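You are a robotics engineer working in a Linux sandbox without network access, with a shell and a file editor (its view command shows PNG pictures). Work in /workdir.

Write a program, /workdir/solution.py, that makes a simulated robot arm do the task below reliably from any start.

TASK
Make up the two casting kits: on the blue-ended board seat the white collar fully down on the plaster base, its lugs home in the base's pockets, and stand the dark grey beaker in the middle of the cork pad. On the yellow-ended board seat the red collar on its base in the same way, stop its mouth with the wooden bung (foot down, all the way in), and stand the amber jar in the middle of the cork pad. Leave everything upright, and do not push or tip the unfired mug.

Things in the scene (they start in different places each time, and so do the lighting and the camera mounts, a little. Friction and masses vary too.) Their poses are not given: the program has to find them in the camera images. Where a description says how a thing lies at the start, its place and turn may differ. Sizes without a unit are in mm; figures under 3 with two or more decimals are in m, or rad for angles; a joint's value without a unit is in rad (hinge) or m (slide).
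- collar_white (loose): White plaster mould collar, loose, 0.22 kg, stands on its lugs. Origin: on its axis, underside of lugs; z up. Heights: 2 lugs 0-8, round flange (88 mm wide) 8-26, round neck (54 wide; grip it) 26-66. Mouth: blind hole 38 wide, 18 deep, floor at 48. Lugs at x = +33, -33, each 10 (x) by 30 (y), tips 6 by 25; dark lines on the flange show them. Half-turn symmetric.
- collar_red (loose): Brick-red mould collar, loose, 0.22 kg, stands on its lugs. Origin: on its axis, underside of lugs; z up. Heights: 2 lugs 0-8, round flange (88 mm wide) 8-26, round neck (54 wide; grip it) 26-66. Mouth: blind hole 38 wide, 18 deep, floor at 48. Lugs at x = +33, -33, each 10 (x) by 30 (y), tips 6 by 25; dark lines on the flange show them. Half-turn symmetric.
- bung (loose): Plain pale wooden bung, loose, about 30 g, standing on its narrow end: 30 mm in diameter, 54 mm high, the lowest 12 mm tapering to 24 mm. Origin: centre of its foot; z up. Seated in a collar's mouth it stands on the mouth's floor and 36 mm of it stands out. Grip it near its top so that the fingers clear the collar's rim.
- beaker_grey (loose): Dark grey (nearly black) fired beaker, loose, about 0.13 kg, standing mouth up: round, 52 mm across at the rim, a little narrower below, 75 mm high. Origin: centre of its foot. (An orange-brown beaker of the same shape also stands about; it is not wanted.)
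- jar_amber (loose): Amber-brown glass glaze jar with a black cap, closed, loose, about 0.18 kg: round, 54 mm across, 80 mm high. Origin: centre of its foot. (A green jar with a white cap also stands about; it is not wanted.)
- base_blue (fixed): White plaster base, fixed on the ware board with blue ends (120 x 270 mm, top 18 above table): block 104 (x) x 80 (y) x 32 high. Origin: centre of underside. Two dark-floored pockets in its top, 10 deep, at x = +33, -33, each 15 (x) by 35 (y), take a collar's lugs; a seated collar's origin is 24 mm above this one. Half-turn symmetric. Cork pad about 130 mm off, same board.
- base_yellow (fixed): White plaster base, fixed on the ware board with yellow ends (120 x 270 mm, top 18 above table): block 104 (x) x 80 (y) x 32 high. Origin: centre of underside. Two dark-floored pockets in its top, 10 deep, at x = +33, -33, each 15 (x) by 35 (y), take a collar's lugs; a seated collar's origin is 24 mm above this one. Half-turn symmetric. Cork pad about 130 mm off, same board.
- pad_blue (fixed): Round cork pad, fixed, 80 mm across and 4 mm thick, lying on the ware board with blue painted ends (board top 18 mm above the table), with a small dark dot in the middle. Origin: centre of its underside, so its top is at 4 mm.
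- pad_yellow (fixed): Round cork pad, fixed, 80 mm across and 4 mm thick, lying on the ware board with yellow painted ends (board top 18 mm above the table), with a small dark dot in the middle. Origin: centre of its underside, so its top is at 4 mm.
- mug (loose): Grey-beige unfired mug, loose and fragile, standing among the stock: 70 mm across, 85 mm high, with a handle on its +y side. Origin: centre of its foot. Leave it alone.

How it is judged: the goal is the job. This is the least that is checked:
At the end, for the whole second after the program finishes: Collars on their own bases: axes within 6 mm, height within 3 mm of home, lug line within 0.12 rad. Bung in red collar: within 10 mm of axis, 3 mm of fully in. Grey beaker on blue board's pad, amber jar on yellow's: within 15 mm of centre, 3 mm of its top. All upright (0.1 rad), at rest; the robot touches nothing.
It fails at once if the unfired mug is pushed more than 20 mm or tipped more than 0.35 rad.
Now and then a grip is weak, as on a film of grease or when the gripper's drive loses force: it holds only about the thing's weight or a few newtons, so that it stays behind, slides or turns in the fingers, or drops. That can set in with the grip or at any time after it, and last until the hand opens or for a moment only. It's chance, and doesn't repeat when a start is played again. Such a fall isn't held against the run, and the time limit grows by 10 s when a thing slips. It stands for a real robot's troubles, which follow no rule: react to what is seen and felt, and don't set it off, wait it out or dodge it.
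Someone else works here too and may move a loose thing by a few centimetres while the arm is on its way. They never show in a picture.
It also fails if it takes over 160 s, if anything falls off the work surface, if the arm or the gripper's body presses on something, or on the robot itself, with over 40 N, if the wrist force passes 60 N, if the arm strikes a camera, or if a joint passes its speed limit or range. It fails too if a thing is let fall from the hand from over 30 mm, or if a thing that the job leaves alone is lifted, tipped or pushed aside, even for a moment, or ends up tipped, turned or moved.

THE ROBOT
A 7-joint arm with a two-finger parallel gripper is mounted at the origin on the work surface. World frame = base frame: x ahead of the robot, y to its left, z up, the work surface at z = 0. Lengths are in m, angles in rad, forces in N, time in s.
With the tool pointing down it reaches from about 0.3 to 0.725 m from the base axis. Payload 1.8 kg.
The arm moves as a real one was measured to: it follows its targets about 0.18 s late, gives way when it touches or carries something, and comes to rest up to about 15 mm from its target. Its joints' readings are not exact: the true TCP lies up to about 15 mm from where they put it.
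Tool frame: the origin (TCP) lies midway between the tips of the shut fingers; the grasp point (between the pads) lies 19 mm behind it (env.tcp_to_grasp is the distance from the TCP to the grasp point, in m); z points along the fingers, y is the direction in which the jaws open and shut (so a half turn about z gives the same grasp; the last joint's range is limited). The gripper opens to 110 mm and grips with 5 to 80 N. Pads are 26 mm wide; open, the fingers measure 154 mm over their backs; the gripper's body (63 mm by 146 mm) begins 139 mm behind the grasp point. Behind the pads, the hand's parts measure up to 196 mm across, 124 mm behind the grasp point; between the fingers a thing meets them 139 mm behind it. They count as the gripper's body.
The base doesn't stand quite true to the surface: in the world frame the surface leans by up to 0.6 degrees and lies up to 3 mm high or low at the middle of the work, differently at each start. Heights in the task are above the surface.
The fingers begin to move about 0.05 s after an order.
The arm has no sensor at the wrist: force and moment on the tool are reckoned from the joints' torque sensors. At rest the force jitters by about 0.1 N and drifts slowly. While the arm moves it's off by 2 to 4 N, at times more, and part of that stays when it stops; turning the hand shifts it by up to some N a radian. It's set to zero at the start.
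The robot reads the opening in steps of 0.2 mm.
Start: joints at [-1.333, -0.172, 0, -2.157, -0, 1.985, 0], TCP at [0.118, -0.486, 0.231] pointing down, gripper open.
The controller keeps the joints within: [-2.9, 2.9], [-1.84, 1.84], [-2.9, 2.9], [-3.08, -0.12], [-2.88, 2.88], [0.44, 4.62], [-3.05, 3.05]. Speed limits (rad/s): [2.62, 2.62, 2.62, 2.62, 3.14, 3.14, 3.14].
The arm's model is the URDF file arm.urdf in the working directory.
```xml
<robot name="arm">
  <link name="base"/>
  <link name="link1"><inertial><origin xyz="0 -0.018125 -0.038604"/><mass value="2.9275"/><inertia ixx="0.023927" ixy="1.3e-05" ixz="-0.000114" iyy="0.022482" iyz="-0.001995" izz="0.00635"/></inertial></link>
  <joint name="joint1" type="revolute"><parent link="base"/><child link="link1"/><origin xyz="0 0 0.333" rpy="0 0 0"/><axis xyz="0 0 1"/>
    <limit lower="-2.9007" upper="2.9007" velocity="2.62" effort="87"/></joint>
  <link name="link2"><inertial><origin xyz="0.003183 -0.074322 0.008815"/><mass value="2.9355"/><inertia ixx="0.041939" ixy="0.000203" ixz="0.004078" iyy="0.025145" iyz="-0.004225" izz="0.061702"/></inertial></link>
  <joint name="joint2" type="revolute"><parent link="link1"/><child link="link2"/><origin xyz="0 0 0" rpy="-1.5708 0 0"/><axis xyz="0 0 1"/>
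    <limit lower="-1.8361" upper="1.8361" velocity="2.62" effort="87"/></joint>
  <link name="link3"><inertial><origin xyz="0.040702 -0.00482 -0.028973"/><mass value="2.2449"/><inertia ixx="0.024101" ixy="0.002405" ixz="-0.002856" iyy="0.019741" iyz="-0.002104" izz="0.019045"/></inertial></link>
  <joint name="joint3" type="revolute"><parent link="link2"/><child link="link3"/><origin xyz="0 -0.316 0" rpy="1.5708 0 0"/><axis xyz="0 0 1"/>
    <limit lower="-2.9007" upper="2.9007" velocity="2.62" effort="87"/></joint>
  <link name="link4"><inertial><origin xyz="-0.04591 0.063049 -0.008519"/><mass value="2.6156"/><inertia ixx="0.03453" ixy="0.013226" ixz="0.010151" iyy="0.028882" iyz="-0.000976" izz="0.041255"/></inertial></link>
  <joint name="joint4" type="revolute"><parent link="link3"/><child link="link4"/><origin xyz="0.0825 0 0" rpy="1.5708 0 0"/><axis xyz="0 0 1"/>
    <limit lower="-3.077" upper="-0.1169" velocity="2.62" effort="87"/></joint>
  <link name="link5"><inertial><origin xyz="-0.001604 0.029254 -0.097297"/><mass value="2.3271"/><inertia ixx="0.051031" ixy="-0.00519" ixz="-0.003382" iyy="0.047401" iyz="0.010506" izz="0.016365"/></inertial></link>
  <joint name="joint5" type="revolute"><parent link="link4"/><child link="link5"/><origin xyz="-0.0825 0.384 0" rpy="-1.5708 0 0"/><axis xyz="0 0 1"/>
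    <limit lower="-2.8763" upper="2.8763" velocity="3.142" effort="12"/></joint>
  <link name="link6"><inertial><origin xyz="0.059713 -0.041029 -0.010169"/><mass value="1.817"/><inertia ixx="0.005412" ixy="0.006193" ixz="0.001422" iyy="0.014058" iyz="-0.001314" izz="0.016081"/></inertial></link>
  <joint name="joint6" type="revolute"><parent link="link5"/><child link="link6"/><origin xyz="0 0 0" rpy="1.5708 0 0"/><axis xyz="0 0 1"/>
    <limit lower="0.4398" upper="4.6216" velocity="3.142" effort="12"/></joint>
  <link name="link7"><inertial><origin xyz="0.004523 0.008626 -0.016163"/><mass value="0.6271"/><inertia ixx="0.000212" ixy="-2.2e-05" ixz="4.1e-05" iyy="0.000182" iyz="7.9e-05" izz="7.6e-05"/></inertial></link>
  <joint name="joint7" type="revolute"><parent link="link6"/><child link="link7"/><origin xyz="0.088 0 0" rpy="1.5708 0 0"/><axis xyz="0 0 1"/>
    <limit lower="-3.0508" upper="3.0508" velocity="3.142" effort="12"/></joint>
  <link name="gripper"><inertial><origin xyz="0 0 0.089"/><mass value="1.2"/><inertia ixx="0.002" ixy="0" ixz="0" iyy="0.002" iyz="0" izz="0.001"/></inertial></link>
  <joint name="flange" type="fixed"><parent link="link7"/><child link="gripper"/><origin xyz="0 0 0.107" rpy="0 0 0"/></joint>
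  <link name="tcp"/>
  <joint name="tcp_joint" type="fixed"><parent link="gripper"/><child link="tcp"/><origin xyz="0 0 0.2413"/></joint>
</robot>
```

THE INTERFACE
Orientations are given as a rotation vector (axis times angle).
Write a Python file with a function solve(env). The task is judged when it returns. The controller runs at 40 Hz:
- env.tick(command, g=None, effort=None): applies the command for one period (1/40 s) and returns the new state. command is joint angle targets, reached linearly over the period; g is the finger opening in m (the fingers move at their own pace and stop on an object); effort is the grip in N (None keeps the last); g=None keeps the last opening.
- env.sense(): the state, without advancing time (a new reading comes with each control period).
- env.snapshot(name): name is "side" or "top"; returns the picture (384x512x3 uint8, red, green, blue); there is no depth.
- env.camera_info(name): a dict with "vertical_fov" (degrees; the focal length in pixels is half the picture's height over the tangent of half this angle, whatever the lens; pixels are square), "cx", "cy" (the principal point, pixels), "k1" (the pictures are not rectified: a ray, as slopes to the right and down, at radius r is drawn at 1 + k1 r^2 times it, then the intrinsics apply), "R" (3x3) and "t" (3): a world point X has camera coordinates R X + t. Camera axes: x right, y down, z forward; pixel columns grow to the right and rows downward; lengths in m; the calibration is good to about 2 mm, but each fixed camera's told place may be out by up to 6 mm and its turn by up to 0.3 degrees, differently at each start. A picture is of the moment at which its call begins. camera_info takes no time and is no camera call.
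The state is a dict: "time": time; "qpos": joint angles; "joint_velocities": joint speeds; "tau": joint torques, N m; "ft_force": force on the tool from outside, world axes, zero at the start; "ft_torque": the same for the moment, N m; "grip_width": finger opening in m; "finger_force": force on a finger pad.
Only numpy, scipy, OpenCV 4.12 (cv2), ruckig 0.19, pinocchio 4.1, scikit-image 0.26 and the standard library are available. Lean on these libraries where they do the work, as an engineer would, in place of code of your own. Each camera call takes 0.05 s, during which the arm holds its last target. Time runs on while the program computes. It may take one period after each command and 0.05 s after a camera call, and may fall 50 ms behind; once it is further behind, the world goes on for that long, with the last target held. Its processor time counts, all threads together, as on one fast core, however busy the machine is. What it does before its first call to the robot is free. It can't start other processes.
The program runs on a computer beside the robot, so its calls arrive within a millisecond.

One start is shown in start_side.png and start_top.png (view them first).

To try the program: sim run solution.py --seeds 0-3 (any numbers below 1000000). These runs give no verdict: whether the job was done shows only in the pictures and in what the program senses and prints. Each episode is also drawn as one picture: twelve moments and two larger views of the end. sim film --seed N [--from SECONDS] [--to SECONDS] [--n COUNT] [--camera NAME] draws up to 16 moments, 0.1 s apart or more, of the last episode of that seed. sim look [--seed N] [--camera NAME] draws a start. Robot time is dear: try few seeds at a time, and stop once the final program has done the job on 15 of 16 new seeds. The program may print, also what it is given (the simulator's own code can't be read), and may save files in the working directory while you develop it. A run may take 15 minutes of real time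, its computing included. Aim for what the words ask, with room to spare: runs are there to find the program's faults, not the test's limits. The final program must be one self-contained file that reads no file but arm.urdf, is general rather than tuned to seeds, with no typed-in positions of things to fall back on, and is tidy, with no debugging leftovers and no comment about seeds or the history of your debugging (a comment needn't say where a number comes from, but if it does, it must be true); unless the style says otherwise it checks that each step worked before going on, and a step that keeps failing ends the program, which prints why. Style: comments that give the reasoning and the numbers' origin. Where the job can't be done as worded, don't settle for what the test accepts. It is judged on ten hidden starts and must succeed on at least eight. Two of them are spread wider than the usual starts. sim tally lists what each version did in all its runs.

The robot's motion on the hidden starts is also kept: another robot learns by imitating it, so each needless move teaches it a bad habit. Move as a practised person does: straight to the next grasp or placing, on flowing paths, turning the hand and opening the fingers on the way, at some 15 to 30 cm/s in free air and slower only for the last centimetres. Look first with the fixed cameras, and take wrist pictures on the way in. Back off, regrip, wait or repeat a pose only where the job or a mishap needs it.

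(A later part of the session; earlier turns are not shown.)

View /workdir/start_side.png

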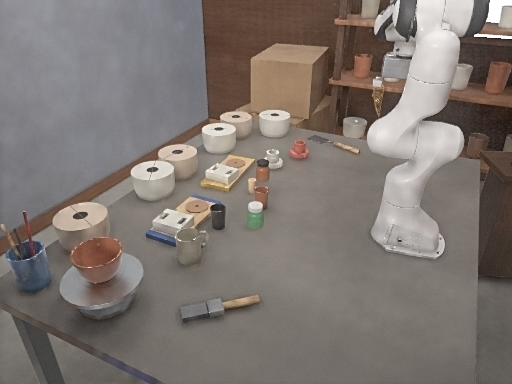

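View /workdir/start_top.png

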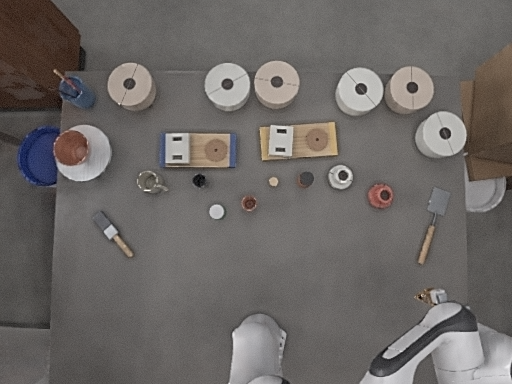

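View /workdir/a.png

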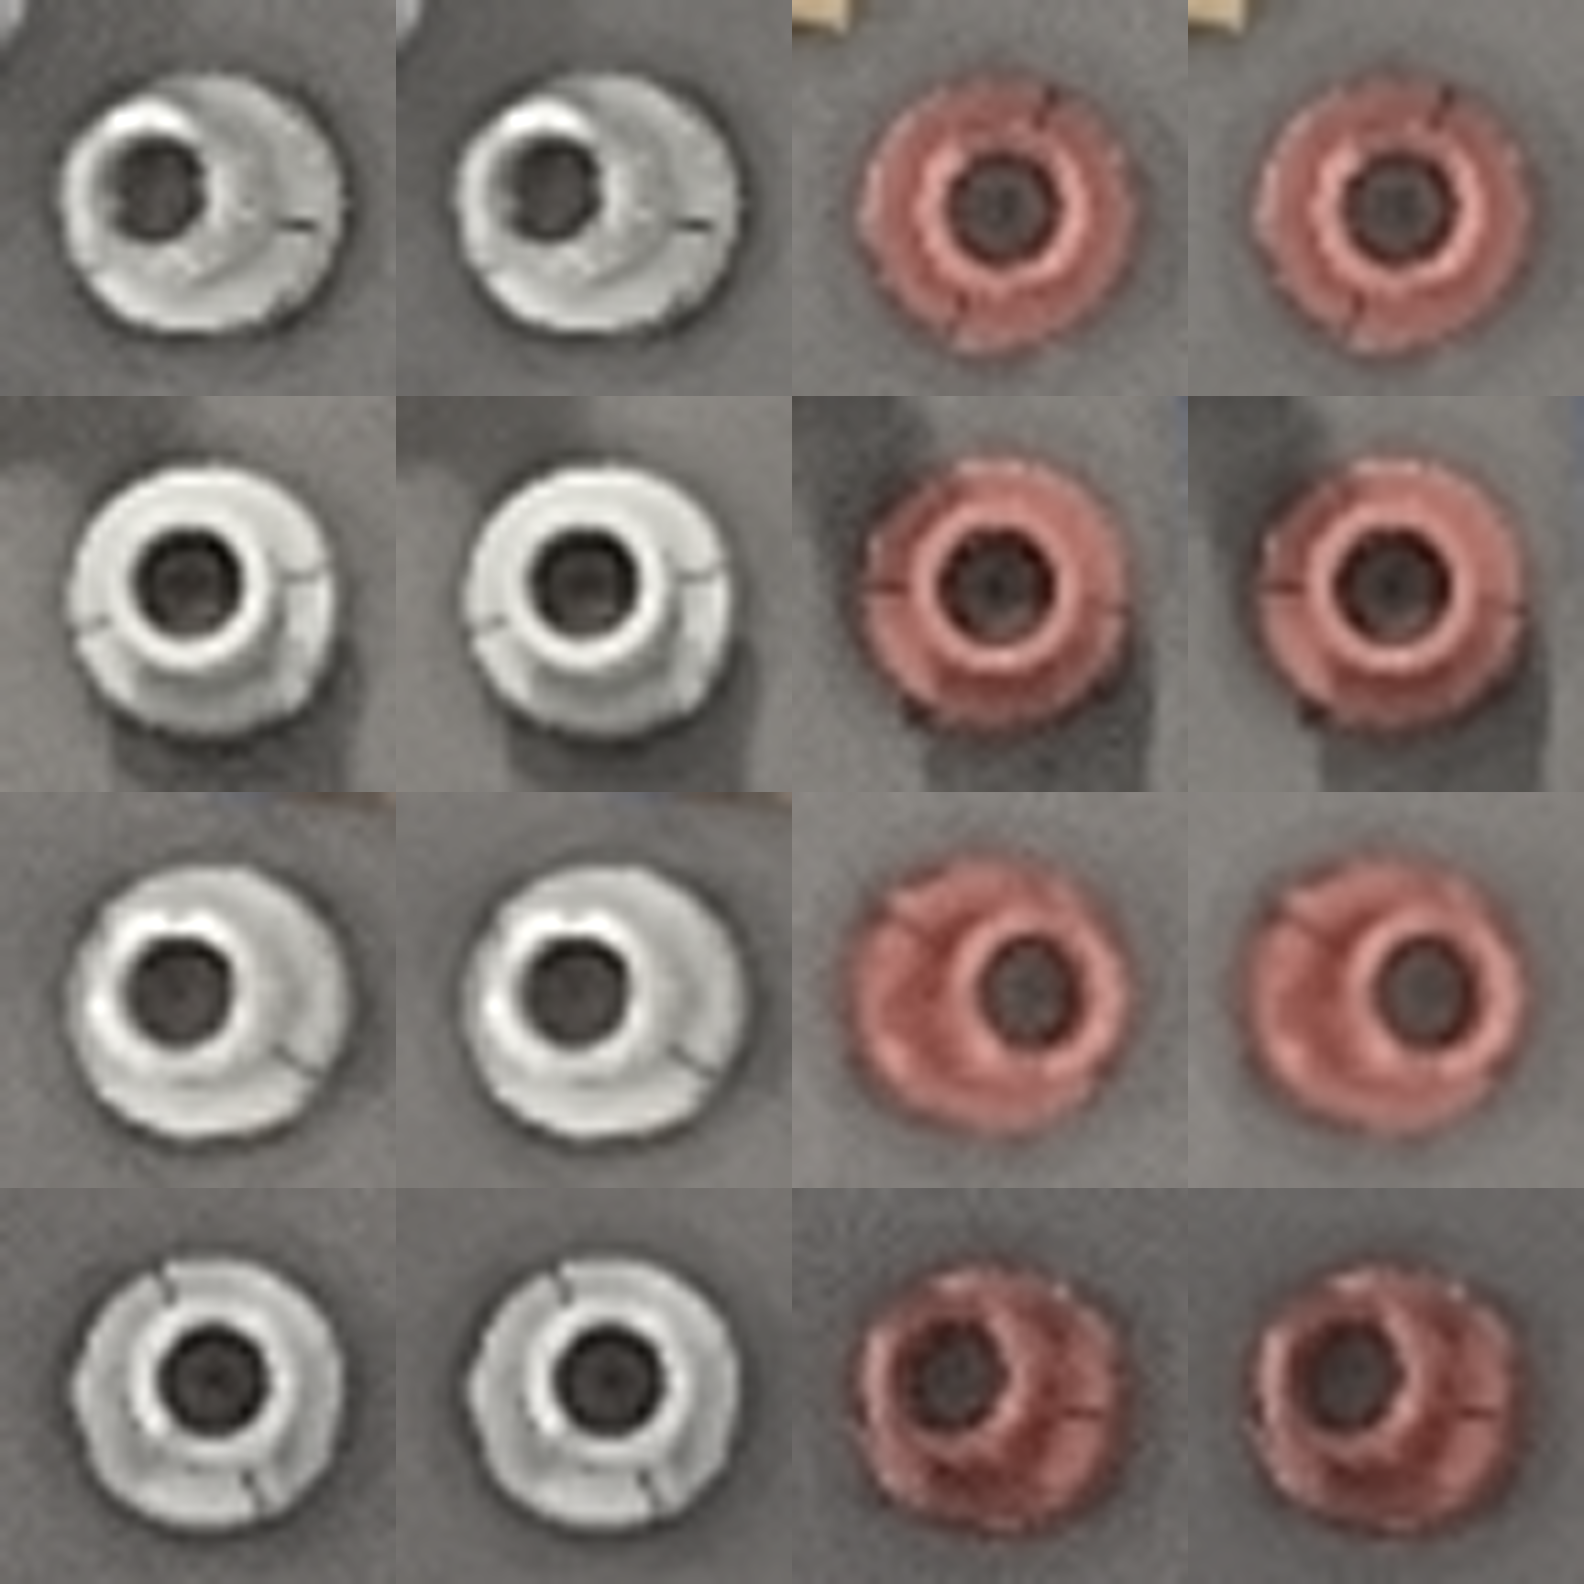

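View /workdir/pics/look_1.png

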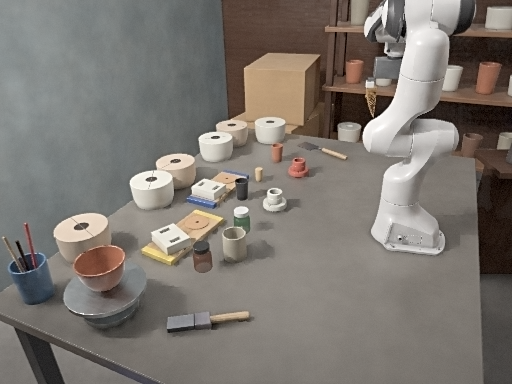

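```bash
cd /workdir; cat > kin.py <<'E'
import numpy as np, pinocchio as pin
M=pin.buildModelFromUrdf('arm.urdf');D=M.createData();F=M.getFrameId('tcp')
def fk(q):
    pin.framesForwardKinematics(M,D,q);T=D.oMf[F];return T.translation.copy(),T.rotation.copy()
def jac(q): return pin.computeFrameJacobian(M,D,q,F,pin.LOCAL_WORLD_ALIGNED).copy()
def down(yaw):
    c,s=np.cos(yaw),np.sin(yaw);return np.array([[c,s,0],[s,-c,0],[0,0,-1.]])
def ik(p,R,q):
    q=q.copy()
    for i in range(30):
        a,B=fk(q);e=np.r_[p-a,pin.log3(R@B.T)]
        if np.abs(e).max()<1e-6 and abs(q[2])<1e-6:break
        J=jac(q);k=[0,1,3,4,5,6];q[k]+=np.linalg.solve(J[:,k],e);q[2]=0
    return q
E
cat > ex1.py <<'E'
import numpy as np, pickle, time
exec(open('kin.py').read())
def solve(env):
    s=env.sense();q=s['qpos'].copy();p,R=fk(q);yaw=np.arctan2(R[1,0],R[0,0]);print(p,yaw)
    log=[];shots=[]
    def tick(q,g=None):
        s=env.tick(q,g);s['cmd']=q.copy();log.append(s);return s
    d={n+'_info':env.camera_info(n) for n in('top','side')}
    for n in('top','side'): d[n]=[env.snapshot(n)]
    for P,Y,g in [((.45,-.3,.15),-.6,.11),((.45,-.3,.15),.9,.11),((.6,-.15,.14),0,.11),((.6,-.15,.14),1.5,.054),((.42,0,.14),0,.11),((.6,.15,.14),0,.11),((.6,.15,.14),-1.2,.054),((.48,.33,.14),.6,.11),((.35,0.1,.03),0,0)]:
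        P=np.array(P);T=max(np.linalg.norm(P-p)/.17,abs(Y-yaw)/1,1);n=int(T*40)
        for i in range(1,n+1):
            u=i/n;u=u**3*(10-15*u+6*u*u);q=ik(p+(P-p)*u,down(yaw+(Y-yaw)*u),q);s=tick(q,g)
        p,yaw=P,Y
        for i in range(30):s=tick(q)
        print(np.round((fk(s['qpos'])[0]-p)*1e3,1),np.round((s['qpos']-q)*1e3,1),s['ft_force'].round(1),s['grip_width'])
        shots.append((s,env.snapshot('top'),env.snapshot('side')))
    # press on the table with shut fingers
    for i in range(200):
        p=p-[0,0,.0005];q=ik(p,down(yaw),q);s=tick(q)
        if i%5==0:print(p[2].round(4),fk(s['qpos'])[0].round(4),s['ft_force'].round(1))
        if s['ft_force'][2]>15:break
    d['log']=log;d['shots']=shots
    pickle.dump(d,open('data/ex1_%d.pkl'%time.time_ns(),'wb'))
E
sim run ex1.py --seeds 2
cat > v3.py <<'E'
import pickle,glob,cv2,numpy as np
d=pickle.load(open(sorted(glob.glob('data/ex1_*'))[-1],'rb'))
S=d['shots']
a=[cv2.resize(s[1][60:300,96:416],None,fx=2,fy=2,interpolation=cv2.INTER_CUBIC) for s in S]
b=[cv2.resize(s[2][40:280,96:416],None,fx=2,fy=2,interpolation=cv2.INTER_CUBIC) for s in S]
for n,x in(('a',a),('b',b)):cv2.imwrite(n+'.png',np.vstack([np.hstack(x[i:i+3]) for i in(0,3,6)])[...,::-1])
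E
python3 v3.py
```

View /workdir/a.png

View /workdir/b.png

```text
seed 2: ran (25.35 s)
  peaks (forces smoothed over 0.04 s; joint_speed as a share of its limit): {'wrist_N': 16.62, 'joint_speed': 0.6}; upsets: ['collar_white was moved 19 mm at 10.6 s']
  printed:
    [ 0.11790963 -0.486406    0.23217557] -1.3329766743124238
    [-5.2  4.9  1.9] [-12.4 -23.8  14.5 -24.5   0.    2.2   5.5] [ 0.5 -0.1 -0.4] 0.11009000000000001
    [-4.7  5.8  1.9] [-10.4 -23.8  14.6 -24.5   0.    2.2  28.9] [-0.3  0.9  0.2] 0.11009000000000001
    [-2.4  1.1  1.2] [ -8.9 -22.3   9.3 -32.1   0.   24.5 -16.4] [-2.4  1.6  0.6] 0.11009000000000001
    [-2.7  2.5  1. ] [ -6.8 -22.3   9.3 -32.1   0.   22.7  27.9] [-2.9 -0.4  0.3] 0.054064
    [ 3.9 -2.1  1.2] [-12.7  22.6   9.3  27.7   0.  -17.6 -18.6] [1.9 0.2 0.5] 0.11009000000000001
    [-1.9 -1.1  0.7] [-10.7 -19.8   9.2 -29.8   0.   24.  -17.3] [ 0.9  0.9 -1.3] 0.11009000000000001
    [-2.7 -1.8  0.5] [-10.7 -19.8   8.5 -29.7   0.   21.3 -17.8] [0.1 0.2 1.1] 0.054064
    [3.9 4.  0.1] [ -9.5  23.3  10.8  34.1   0.  -19.5  27.2] [-1.3  1.8 -0.6] 0.11009000000000001
    [ 3.9  1.  -1.7] [  6.9  28.9  -9.1  28.1   0.1 -13.9 -17.4] [ 0.1  2.5 -0.8] 0.000436
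    0.0295 [0.3539 0.101  0.0283] [ 0.1  2.4 -0.9]
    0.027 [0.354  0.101  0.0283] [ 0.5  2.1 -0.8]
    0.0245 [0.3541 0.101  0.0278] [ 1.   1.3 -1.2]
    0.022 [0.3537 0.1009 0.0268] [ 0.   2.9 -0. ]
    0.0195 [0.3532 0.1008 0.0257] [0.3 1.7 0.3]
    0.017 [0.3527 0.1007 0.0246] [-0.  -0.1  0. ]
    0.0145 [0.3524 0.1006 0.0234] [-0.2 -1.2 -0.5]
    0.012 [0.3522 0.1005 0.0215] [-0.1 -0.2  0.6]
    0.0095 [0.3521 0.1005 0.019 ] [-0.2  0.4  0.7]
    0.007 [0.3521 0.1004 0.0163] [0.4 0.7 1.2]
    0.0045 [0.3522 0.1004 0.0137] [-0.7  0.4  1.8]
    0.002 [0.3522 0.1004 0.0111] [-1.1  0.3  1.6]
    -0.0005 [0.3523 0.1004 0.0086] [-1.4  1.1  0.9]
    -0.003 [0.3523 0.1004 0.0061] [-1.5  0.1  1.4]
    -0.0055 [0.3524 0.1004 0.0036] [-1.6  0.5  2.8]
    -0.008 [0.3525 0.1004 0.0031] [-4.3  0.  10.9]
    -0.0105 [0.3526 0.1004 0.0031] [-4.5 -0.3 10.9]
    -0.013 [0.3526 0.1004 0.003 ] [-4.7 -0.  12.8]
seed 2 drawn, picture: /workdir/pics/film_5_2.png
1 run
```

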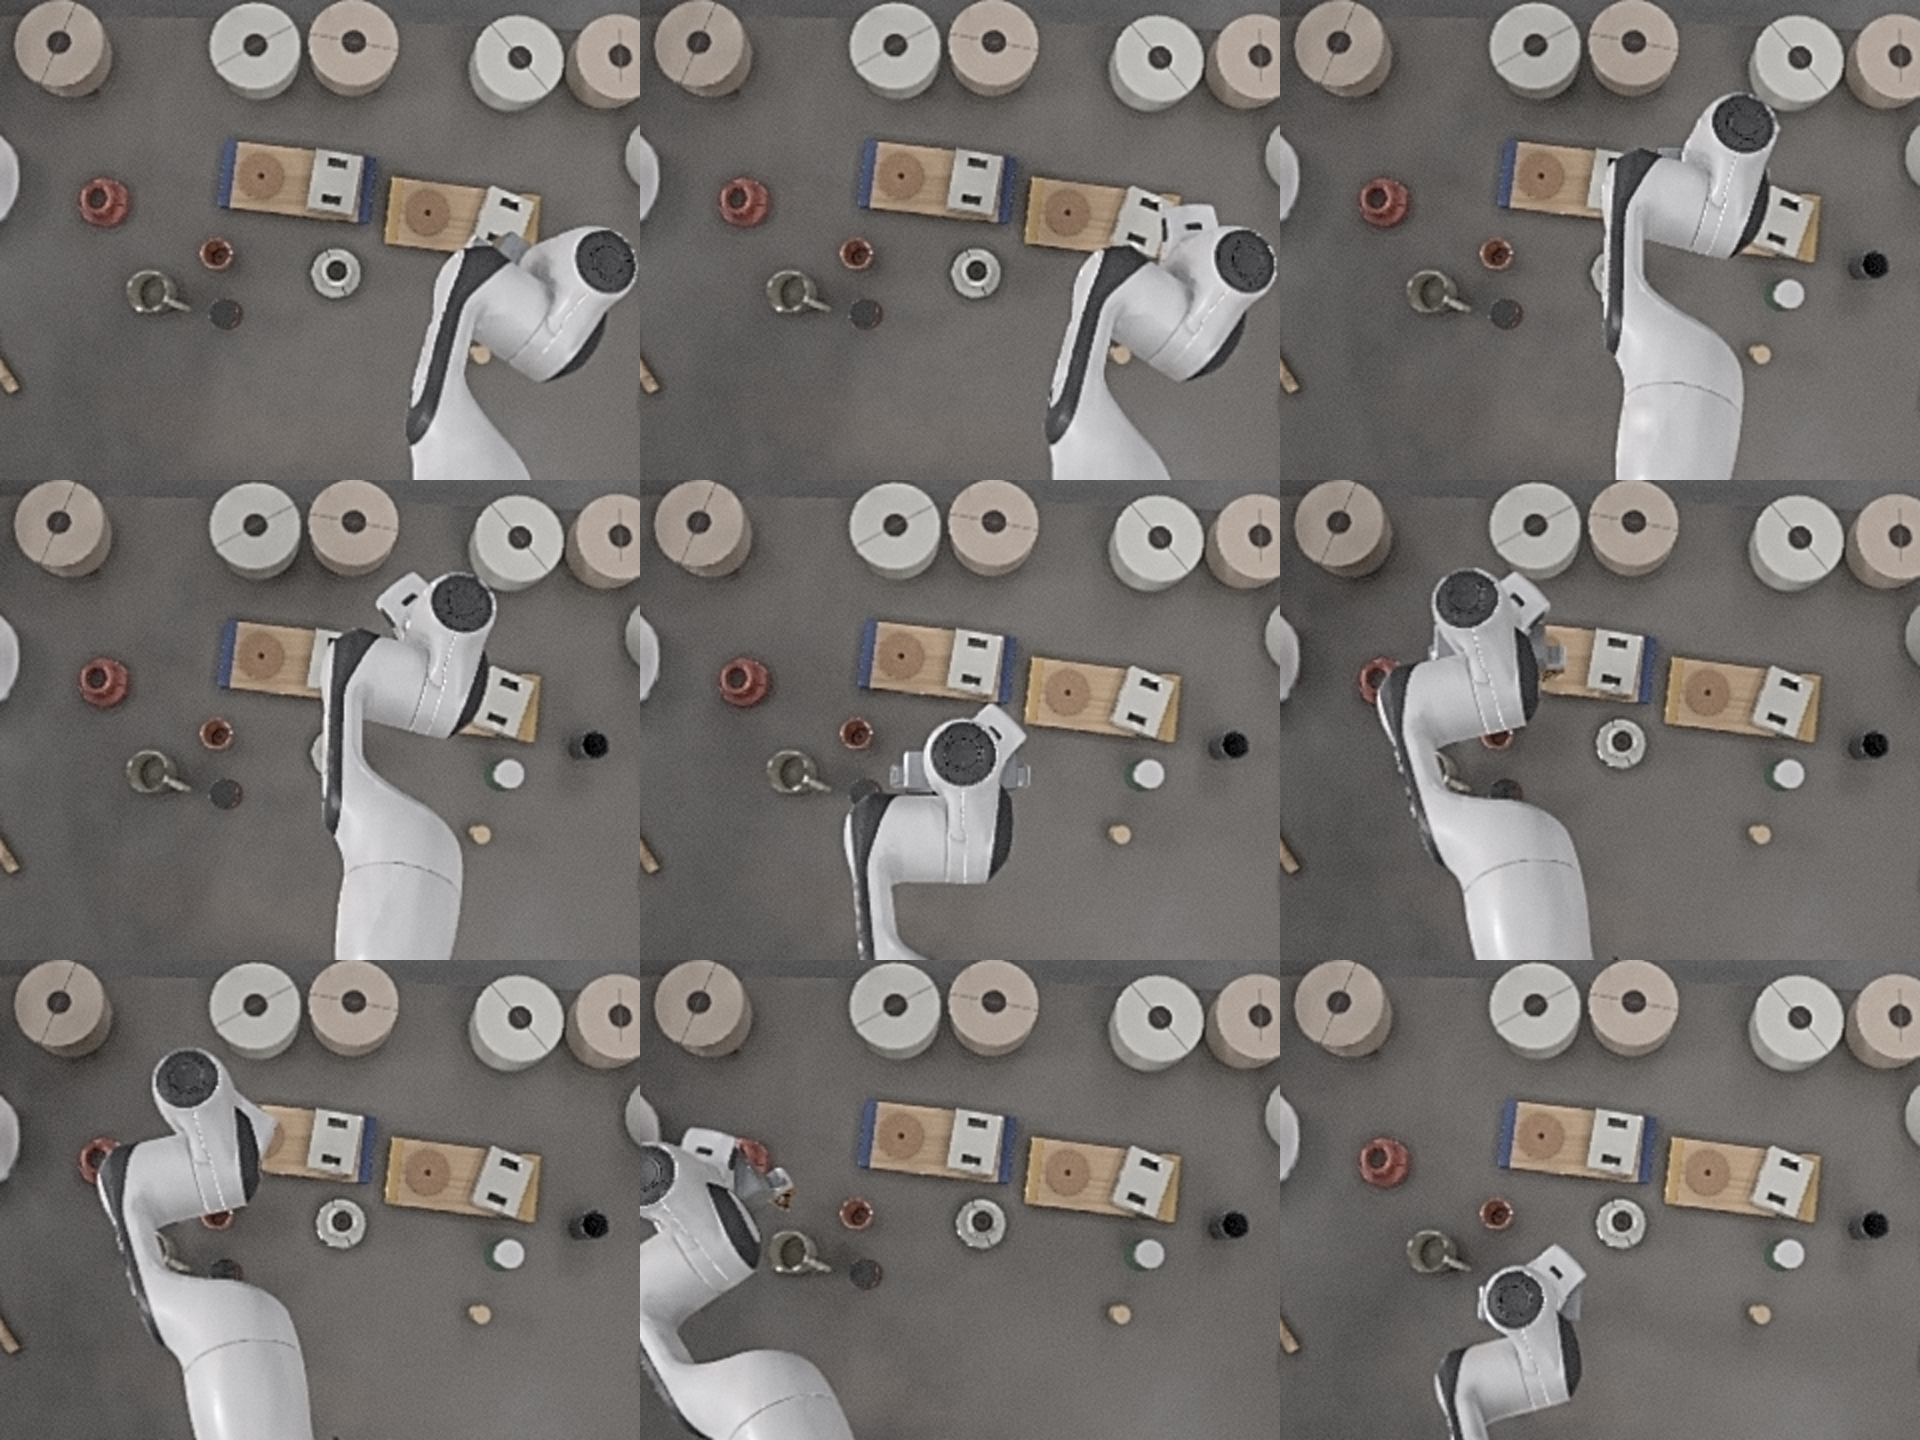

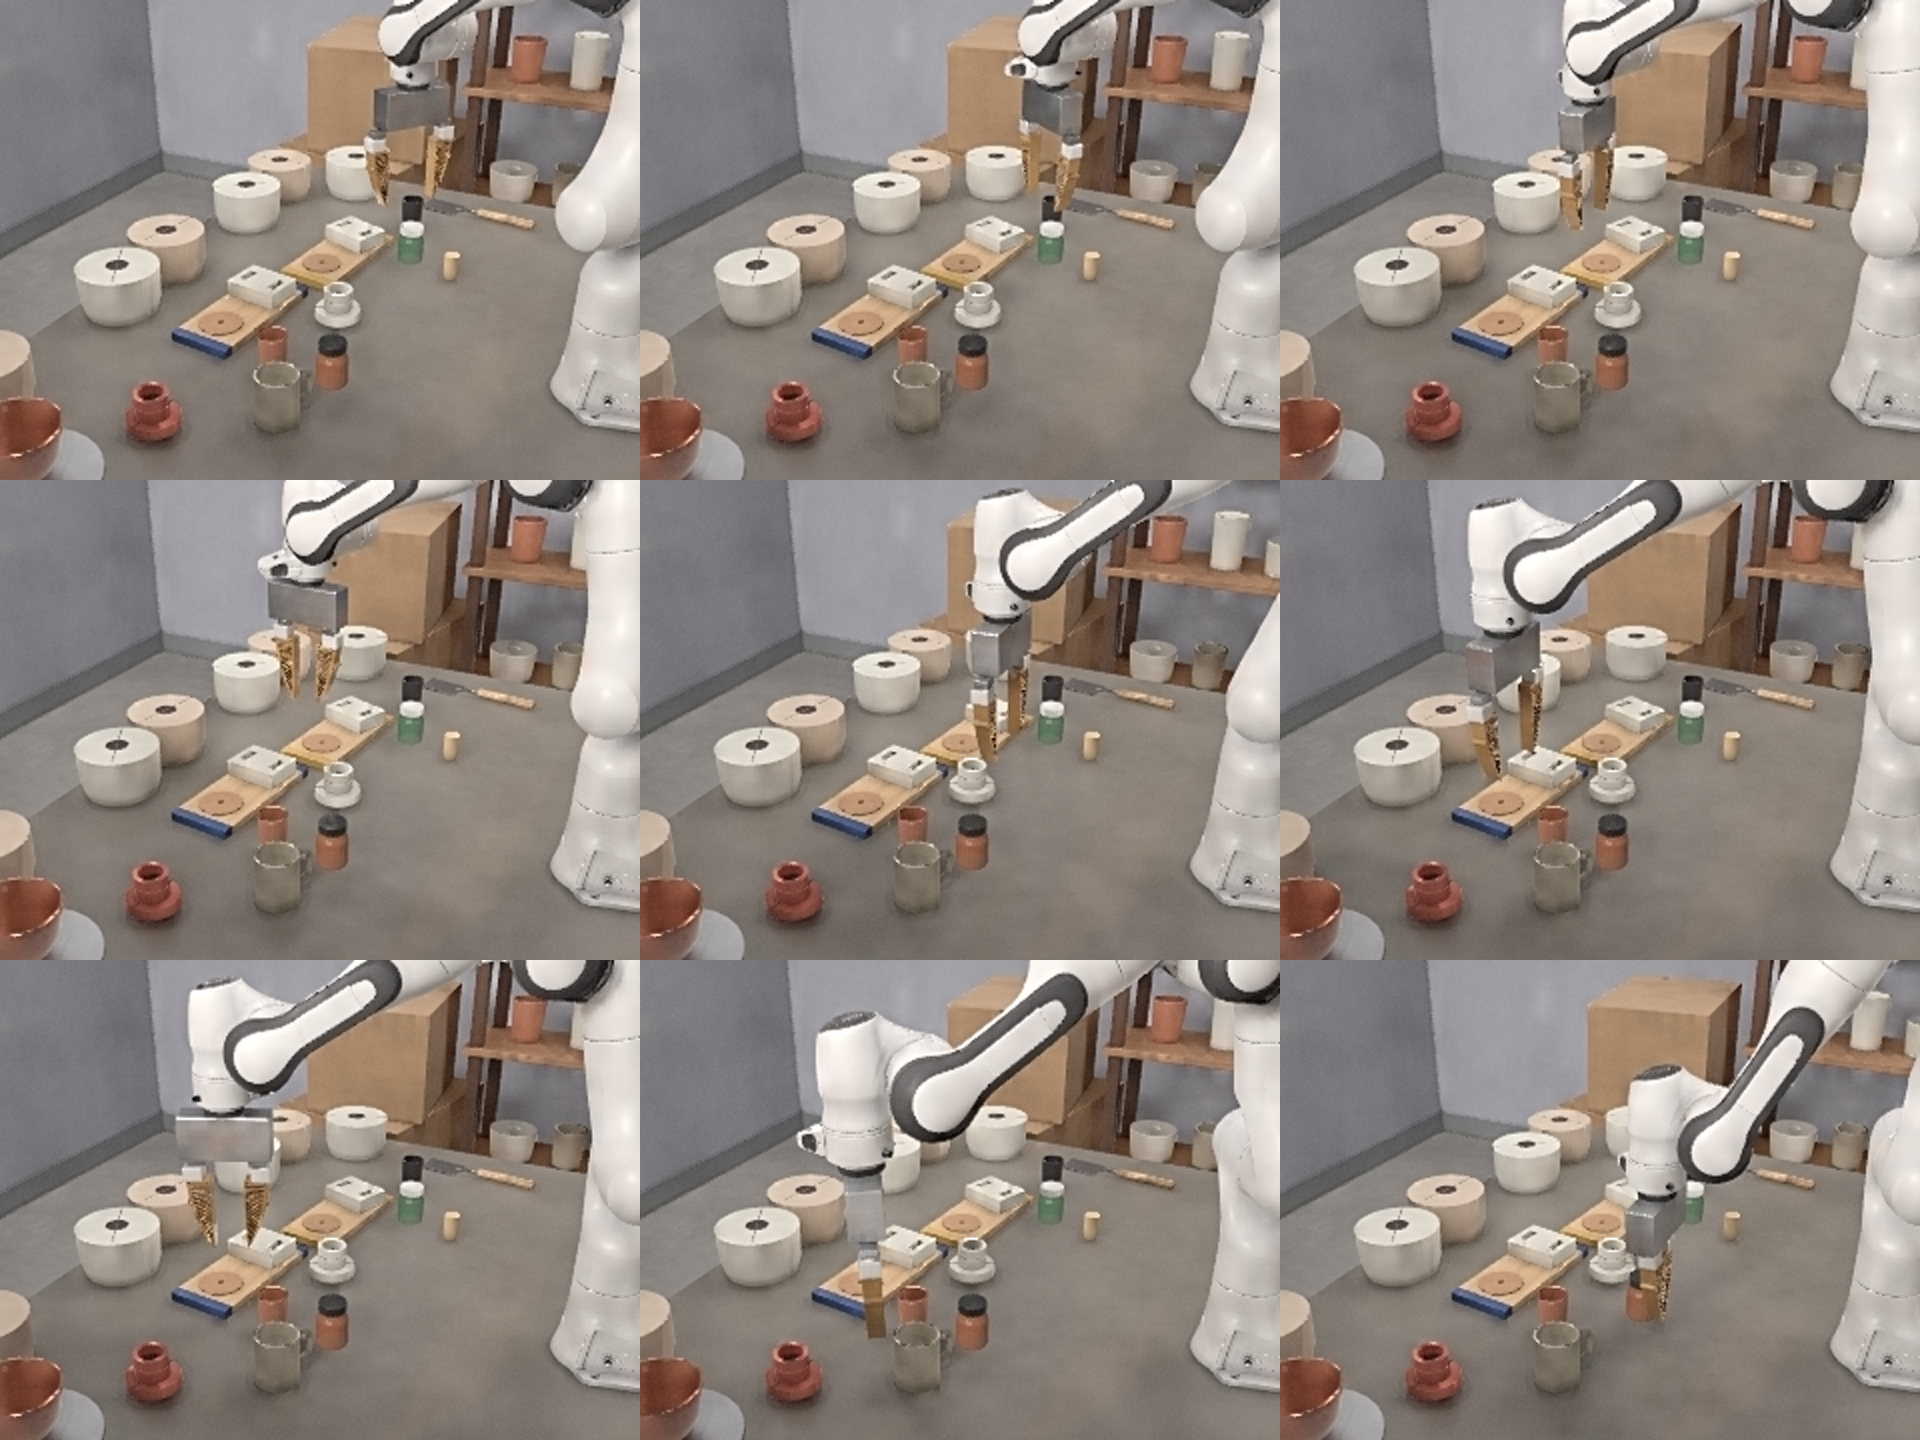

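```bash
cd /workdir; cat > id1.py <<'E'
import pickle,glob,numpy as np
exec(open('kin.py').read())
np.set_printoptions(precision=3,suppress=True,linewidth=160)
d=pickle.load(open(sorted(glob.glob('data/ex1_*'))[-1],'rb'));L=d['log']
t=np.array([s['time'] for s in L]);q,c,v,tau=[np.array([s[k] for s in L]) for k in('qpos','cmd','joint_velocities','tau')]
for i in range(len(t)):
    if 10.2<t[i]<11 and i%2==0:print(t[i],fk(q[i])[0])
Kq=np.diag([40,30,50,25,35,25,10.]);Kx=np.diag([750,750,750,15,15,15.]);Kqd=np.diag([4,6,5,5,3,2,1.]);Kxd=np.diag([37,37,37,2,2,2.])
n=len(t)-100
acc=np.gradient(v,t,axis=0)
g=np.array([pin.computeGeneralizedGravity(M,D,x).copy() for x in q])
print('tau-g');print((tau-g)[::40])
fl=M.getFrameId('flange')
for name,fr in(('tcp',F),('flange',fl)):
  print(name)
  for s in d['shots']:
    s=s[0];J=pin.computeFrameJacobian(M,D,s['qpos'],fr,pin.LOCAL_WORLD_ALIGNED);print((Kq+J.T@Kx@J)@(s['cmd']-s['qpos']))
print('track');
for i in range(0,130,4):print(round(t[i],2),(c[i]-q[i])*1e3,v[i],(fk(c[i])[0]-fk(q[i])[0])*1e3)
E
python3 id1.py
```

```bash
cd /workdir; cat > v4.py <<'E'
import pickle,glob,cv2,numpy as np
d=pickle.load(open(sorted(glob.glob('data/ex1_*'))[-1],'rb'))
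S=d['shots']
a=[]
for i,(u,v) in {4:(276,115),5:(206,115),6:(207,115),7:(210,140),3:(250,90)}.items():
    a.append(cv2.resize(S[i][2][max(v-85,0):v+85,u-32:u+32],None,fx=6,fy=6,interpolation=cv2.INTER_CUBIC))
cv2.imwrite('a.png',np.hstack(a)[...,::-1])
E
python3 v4.py
```

View /workdir/a.png

```text
10.225 [ 0.597 -0.147  0.141]
10.275 [ 0.597 -0.147  0.141]
10.325 [ 0.597 -0.147  0.141]
10.375 [ 0.597 -0.147  0.141]
10.425 [ 0.597 -0.146  0.141]
10.475 [ 0.595 -0.144  0.14 ]
10.525 [ 0.592 -0.141  0.139]
10.575 [ 0.587 -0.136  0.138]
10.625 [ 0.581 -0.13   0.137]
10.675 [ 0.574 -0.123  0.137]
10.725 [ 0.566 -0.115  0.137]
10.775 [ 0.558 -0.107  0.138]
10.825 [ 0.548 -0.097  0.138]
10.875 [ 0.538 -0.088  0.139]
10.925 [ 0.527 -0.078  0.14 ]
10.975 [ 0.516 -0.068  0.141]
tau-g
[[-0.048  0.339 -0.091 -0.212  0.003 -0.093  0.147]
 [ 1.207 -0.33   0.971 -2.29   0.519  0.06   0.763]
 [-0.445  0.813 -1.145  1.13   0.034  0.263  0.196]
 [-0.093  1.132 -1.314  1.022 -0.054  0.143  0.062]
 [-0.31   1.956 -1.441  0.894 -0.317  0.128 -0.473]
 [-0.229  1.423 -1.374  1.08  -0.234  0.173 -0.498]
 [ 0.922  1.957  0.506  1.349  0.338 -0.088  0.415]
 [-0.456  1.931 -1.134  1.104  0.044 -0.543  0.336]
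 [-0.379  0.801 -1.006  0.927 -0.33  -0.65  -0.393]
 [ 0.631  1.241 -0.04   1.546 -0.268 -0.38  -0.583]
 [ 2.108 -2.054  1.067 -2.144  0.273 -0.095  0.566]
 [-0.012 -0.804 -0.806 -0.391  0.07   0.471  0.445]
 [ 1.271  0.132 -0.085 -1.151  0.263  0.198  0.599]
 [-1.223 -1.456 -1.7    0.398  0.108 -0.808  0.635]
 [-0.263 -0.01  -1.07   1.246  0.063 -0.634  0.632]
 [ 1.316  0.504  0.484  1.385  0.187 -0.484  0.49 ]
 [ 0.6    1.418 -0.227  0.479  0.071 -0.535  0.342]
 [ 0.12  -1.169  0.048 -1.82  -0.175  0.031 -0.29 ]
 [-0.462 -1.327 -1.286 -1.427 -0.312  0.265 -0.555]
 [-1.947 -1.437 -1.724 -2.778  0.111  0.09   0.547]
 [-1.013 -1.048 -0.651 -0.684  0.18   0.326  0.444]
 [-1.014 -0.599 -0.297 -1.865  0.199  0.247  0.552]
 [-0.919  1.631 -0.229 -2.22   0.254  0.151  0.529]
 [-0.952  4.521 -0.261 -3.187  0.222  0.681  0.453]]
tcp
[ 0.109  0.513 -1.113  2.609 -0.218  1.652 -0.105]
[-0.078  0.509 -1.221  2.611 -0.589  1.654 -0.659]
[-0.117  1.058 -0.952  1.118  0.018 -0.231  0.411]
[-0.174  0.854 -0.97   1.433 -0.564  0.016 -0.662]
[ 0.938  0.052 -0.151 -2.383  0.512 -0.464  0.408]
[ 0.494  0.821 -0.383  1.066  0.221 -0.297  0.407]
[ 0.719  0.532 -0.109  1.523  0.31   0.066  0.41 ]
[ 0.306 -0.014 -0.649 -2.738 -0.433 -0.806 -0.662]
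[-0.445 -0.663  0.286 -1.906  0.195 -0.374  0.404]
flange
[ 0.074  1.816 -1.147  1.397 -0.058  0.398 -0.105]
[-0.113  1.816 -1.256  1.397 -0.27   0.399 -0.659]
[ 0.104  1.638 -0.721  1.299  0.108 -0.419  0.411]
[ 0.052  1.539 -0.68   1.42  -0.274 -0.32  -0.662]
[ 0.752 -0.777 -0.227 -2.292  0.199 -0.002  0.408]
[ 0.711  1.311 -0.204  1.302  0.137 -0.414  0.407]
[ 0.917  1.172  0.031  1.472  0.152 -0.269  0.41 ]
[ 0.53  -1.077 -0.396 -2.14  -0.255  0.007 -0.662]
[-0.325 -1.242  0.409 -2.202  0.169  0.073  0.404]
track
0.12 [ 0.026  2.149 -0.     2.794 -0.01  -2.795  0.001] [ 0.001  0.005 -0.    -0.002  0.    -0.     0.001] [ 0.01   0.001 -0.   ]
0.22 [ 1.143  1.748  0.001  2.048 -0.014 -2.447  0.003] [-0.002  0.     0.001 -0.001 -0.002 -0.    -0.002] [ 0.516  0.285 -0.122]
0.32 [ 6.105  0.034  0.002 -1.245 -0.015 -0.872  0.022] [ 0.001 -0.004  0.003 -0.002  0.001  0.    -0.001] [ 2.762  1.541 -0.683]
0.42 [16.61  -3.665 -0.052 -8.404  0.007  2.583  0.072] [ 0.02   0.    -0.001  0.003 -0.002  0.    -0.001] [ 7.455  4.268 -1.918]
0.52 [ 30.495  -9.404  -0.088 -19.856  -0.012   8.299   0.33 ] [ 0.08   0.002  0.    -0.002 -0.001  0.     0.   ] [13.455  8.365 -3.971]
0.62 [ 45.689 -16.674  -0.373 -34.903  -0.013  16.428   0.967] [ 0.159 -0.     0.007 -0.012  0.002  0.001  0.001] [19.571 13.433 -6.759]
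0.72 [ 61.386 -24.404  -1.24  -49.823  -0.016  26.92    2.311] [ 0.241  0.001  0.016 -0.057  0.    -0.     0.   ] [25.474 18.092 -9.059]
0.82 [ 76.98  -30.667  -2.711 -61.276  -0.015  38.023   4.529] [ 0.325 -0.011  0.02  -0.108 -0.001  0.044 -0.   ] [ 30.993  21.815 -10.404]
0.92 [ 91.583 -32.59   -4.559 -66.463  -0.001  44.831   7.755] [ 0.413 -0.026  0.023 -0.155 -0.     0.104 -0.002] [ 35.651  25.362 -11.301]
1.02 [104.209 -29.084  -6.548 -65.277  -0.021  48.639  11.826] [ 0.49  -0.029  0.023 -0.173  0.001  0.137  0.001] [ 39.359  28.242 -12.092]
1.12 [113.915 -20.586  -8.505 -58.58   -0.01   50.706  16.285] [ 0.554 -0.007  0.025 -0.164 -0.     0.157  0.004] [ 42.098  30.132 -12.848]
1.23 [119.787  -7.364 -10.288 -46.688  -0.009  51.067  18.968] [ 0.602 -0.002  0.023 -0.158  0.002  0.175  0.034] [ 43.833  30.78  -13.626]
1.32 [121.181  12.105 -11.897 -29.063  -0.011  50.008  18.464] [ 0.629  0.     0.018 -0.138 -0.     0.177  0.047] [ 44.766  29.657 -14.983]
1.42 [117.957  34.698 -13.288  -8.656  -0.014  48.035  15.802] [ 0.634  0.053  0.015 -0.076  0.002  0.171  0.049] [ 44.816  27.076 -16.832]
1.52 [110.75   53.474 -14.163   9.685  -0.01   44.7    12.162] [ 0.611  0.139  0.01   0.003 -0.001  0.166  0.036] [ 43.636  24.063 -18.155]
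1.62 [100.591  66.589 -14.638  27.934   0.002  36.6     8.588] [ 0.563  0.187  0.006 -0.001 -0.     0.209  0.017] [ 41.558  20.464 -17.421]
1.72 [ 88.288  74.948 -14.742  47.471  -0.002  24.173   5.667] [ 0.503  0.218  0.001  0.014  0.     0.203 -0.001] [ 39.341  15.729 -14.308]
1.82 [ 74.654  77.269 -14.752  61.348  -0.013  12.938   2.749] [ 0.431  0.243  0.002  0.094  0.001  0.144 -0.001] [ 36.278  10.713 -10.733]
1.92 [ 60.644  73.252 -14.746  65.253  -0.003   5.455  -0.2  ] [ 0.355  0.253  0.004  0.155  0.002  0.095 -0.   ] [31.585  6.39  -8.085]
2.02 [ 47.064  64.73  -14.75   61.339  -0.017   1.073  -2.65 ] [ 0.272  0.231  0.     0.176  0.001  0.053 -0.001] [25.676  2.713 -6.218]
2.12 [ 34.642  53.784 -14.764  53.066  -0.005  -1.187  -4.35 ] [ 0.196  0.188  0.003  0.155 -0.002  0.027 -0.002] [19.448 -0.492 -4.665]
2.22 [ 24.149  42.457 -14.754  43.398  -0.011  -2.128  -5.211] [0.125 0.138 0.    0.121 0.001 0.006 0.001] [13.733 -3.158 -3.251]
2.33 [ 16.545  32.732 -14.75   34.601  -0.009  -2.201  -5.5  ] [ 0.063  0.084  0.001  0.082 -0.002  0.001  0.001] [ 9.273 -5.006 -2.105]
2.42 [ 12.828  26.54  -14.746  28.649  -0.004  -2.194  -5.502] [ 0.017  0.041 -0.001  0.043 -0.001 -0.001 -0.001] [ 6.64  -5.639 -1.502]
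2.52 [ 12.363  24.122 -14.694  25.926  -0.01   -2.201  -5.501] [-0.002  0.01  -0.     0.017  0.    -0.001 -0.002] [ 5.749 -5.321 -1.443]
2.62 [ 12.347  23.848 -14.553  25.019  -0.012  -2.203  -5.506] [-0.002  0.001  0.001  0.005  0.    -0.002  0.001] [ 5.449 -5.044 -1.707]
2.72 [ 12.356  23.836 -14.545  24.605  -0.016  -2.195  -5.499] [-0.001 -0.001 -0.001  0.004  0.002 -0.002 -0.001] [ 5.287 -4.927 -1.887]
2.82 [ 12.363  23.839 -14.548  24.504  -0.004  -2.185  -5.501] [-0.001 -0.001  0.    -0.    -0.001  0.     0.001] [ 5.25  -4.896 -1.933]
2.92 [ 12.366  23.836 -14.548  24.495  -0.025  -2.184  -5.498] [ 0.002  0.001  0.    -0.    -0.     0.     0.002] [ 5.245 -4.897 -1.935]
3.02 [ 12.35   23.834 -14.54   24.475  -0.015  -2.194  -5.5  ] [ 0.001  0.002 -0.001  0.002  0.001 -0.005 -0.   ] [ 5.233 -4.891 -1.945]
3.12 [ 12.373  23.839 -14.536  24.492  -0.016  -2.197  -5.502] [-0.001 -0.    -0.001 -0.001  0.003 -0.     0.001] [ 5.246 -4.883 -1.94 ]
3.32 [ 12.357  23.842 -14.544  24.501  -0.02   -2.194  -9.511] [-0.    -0.003 -0.001  0.001  0.001 -0.     0.001] [ 5.243 -4.897 -1.937]
3.42 [ 12.369  23.833 -14.541  24.495  -0.015  -2.2   -34.326] [-0.002  0.     0.001  0.     0.001 -0.     0.   ] [ 5.245 -4.888 -1.935]
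```

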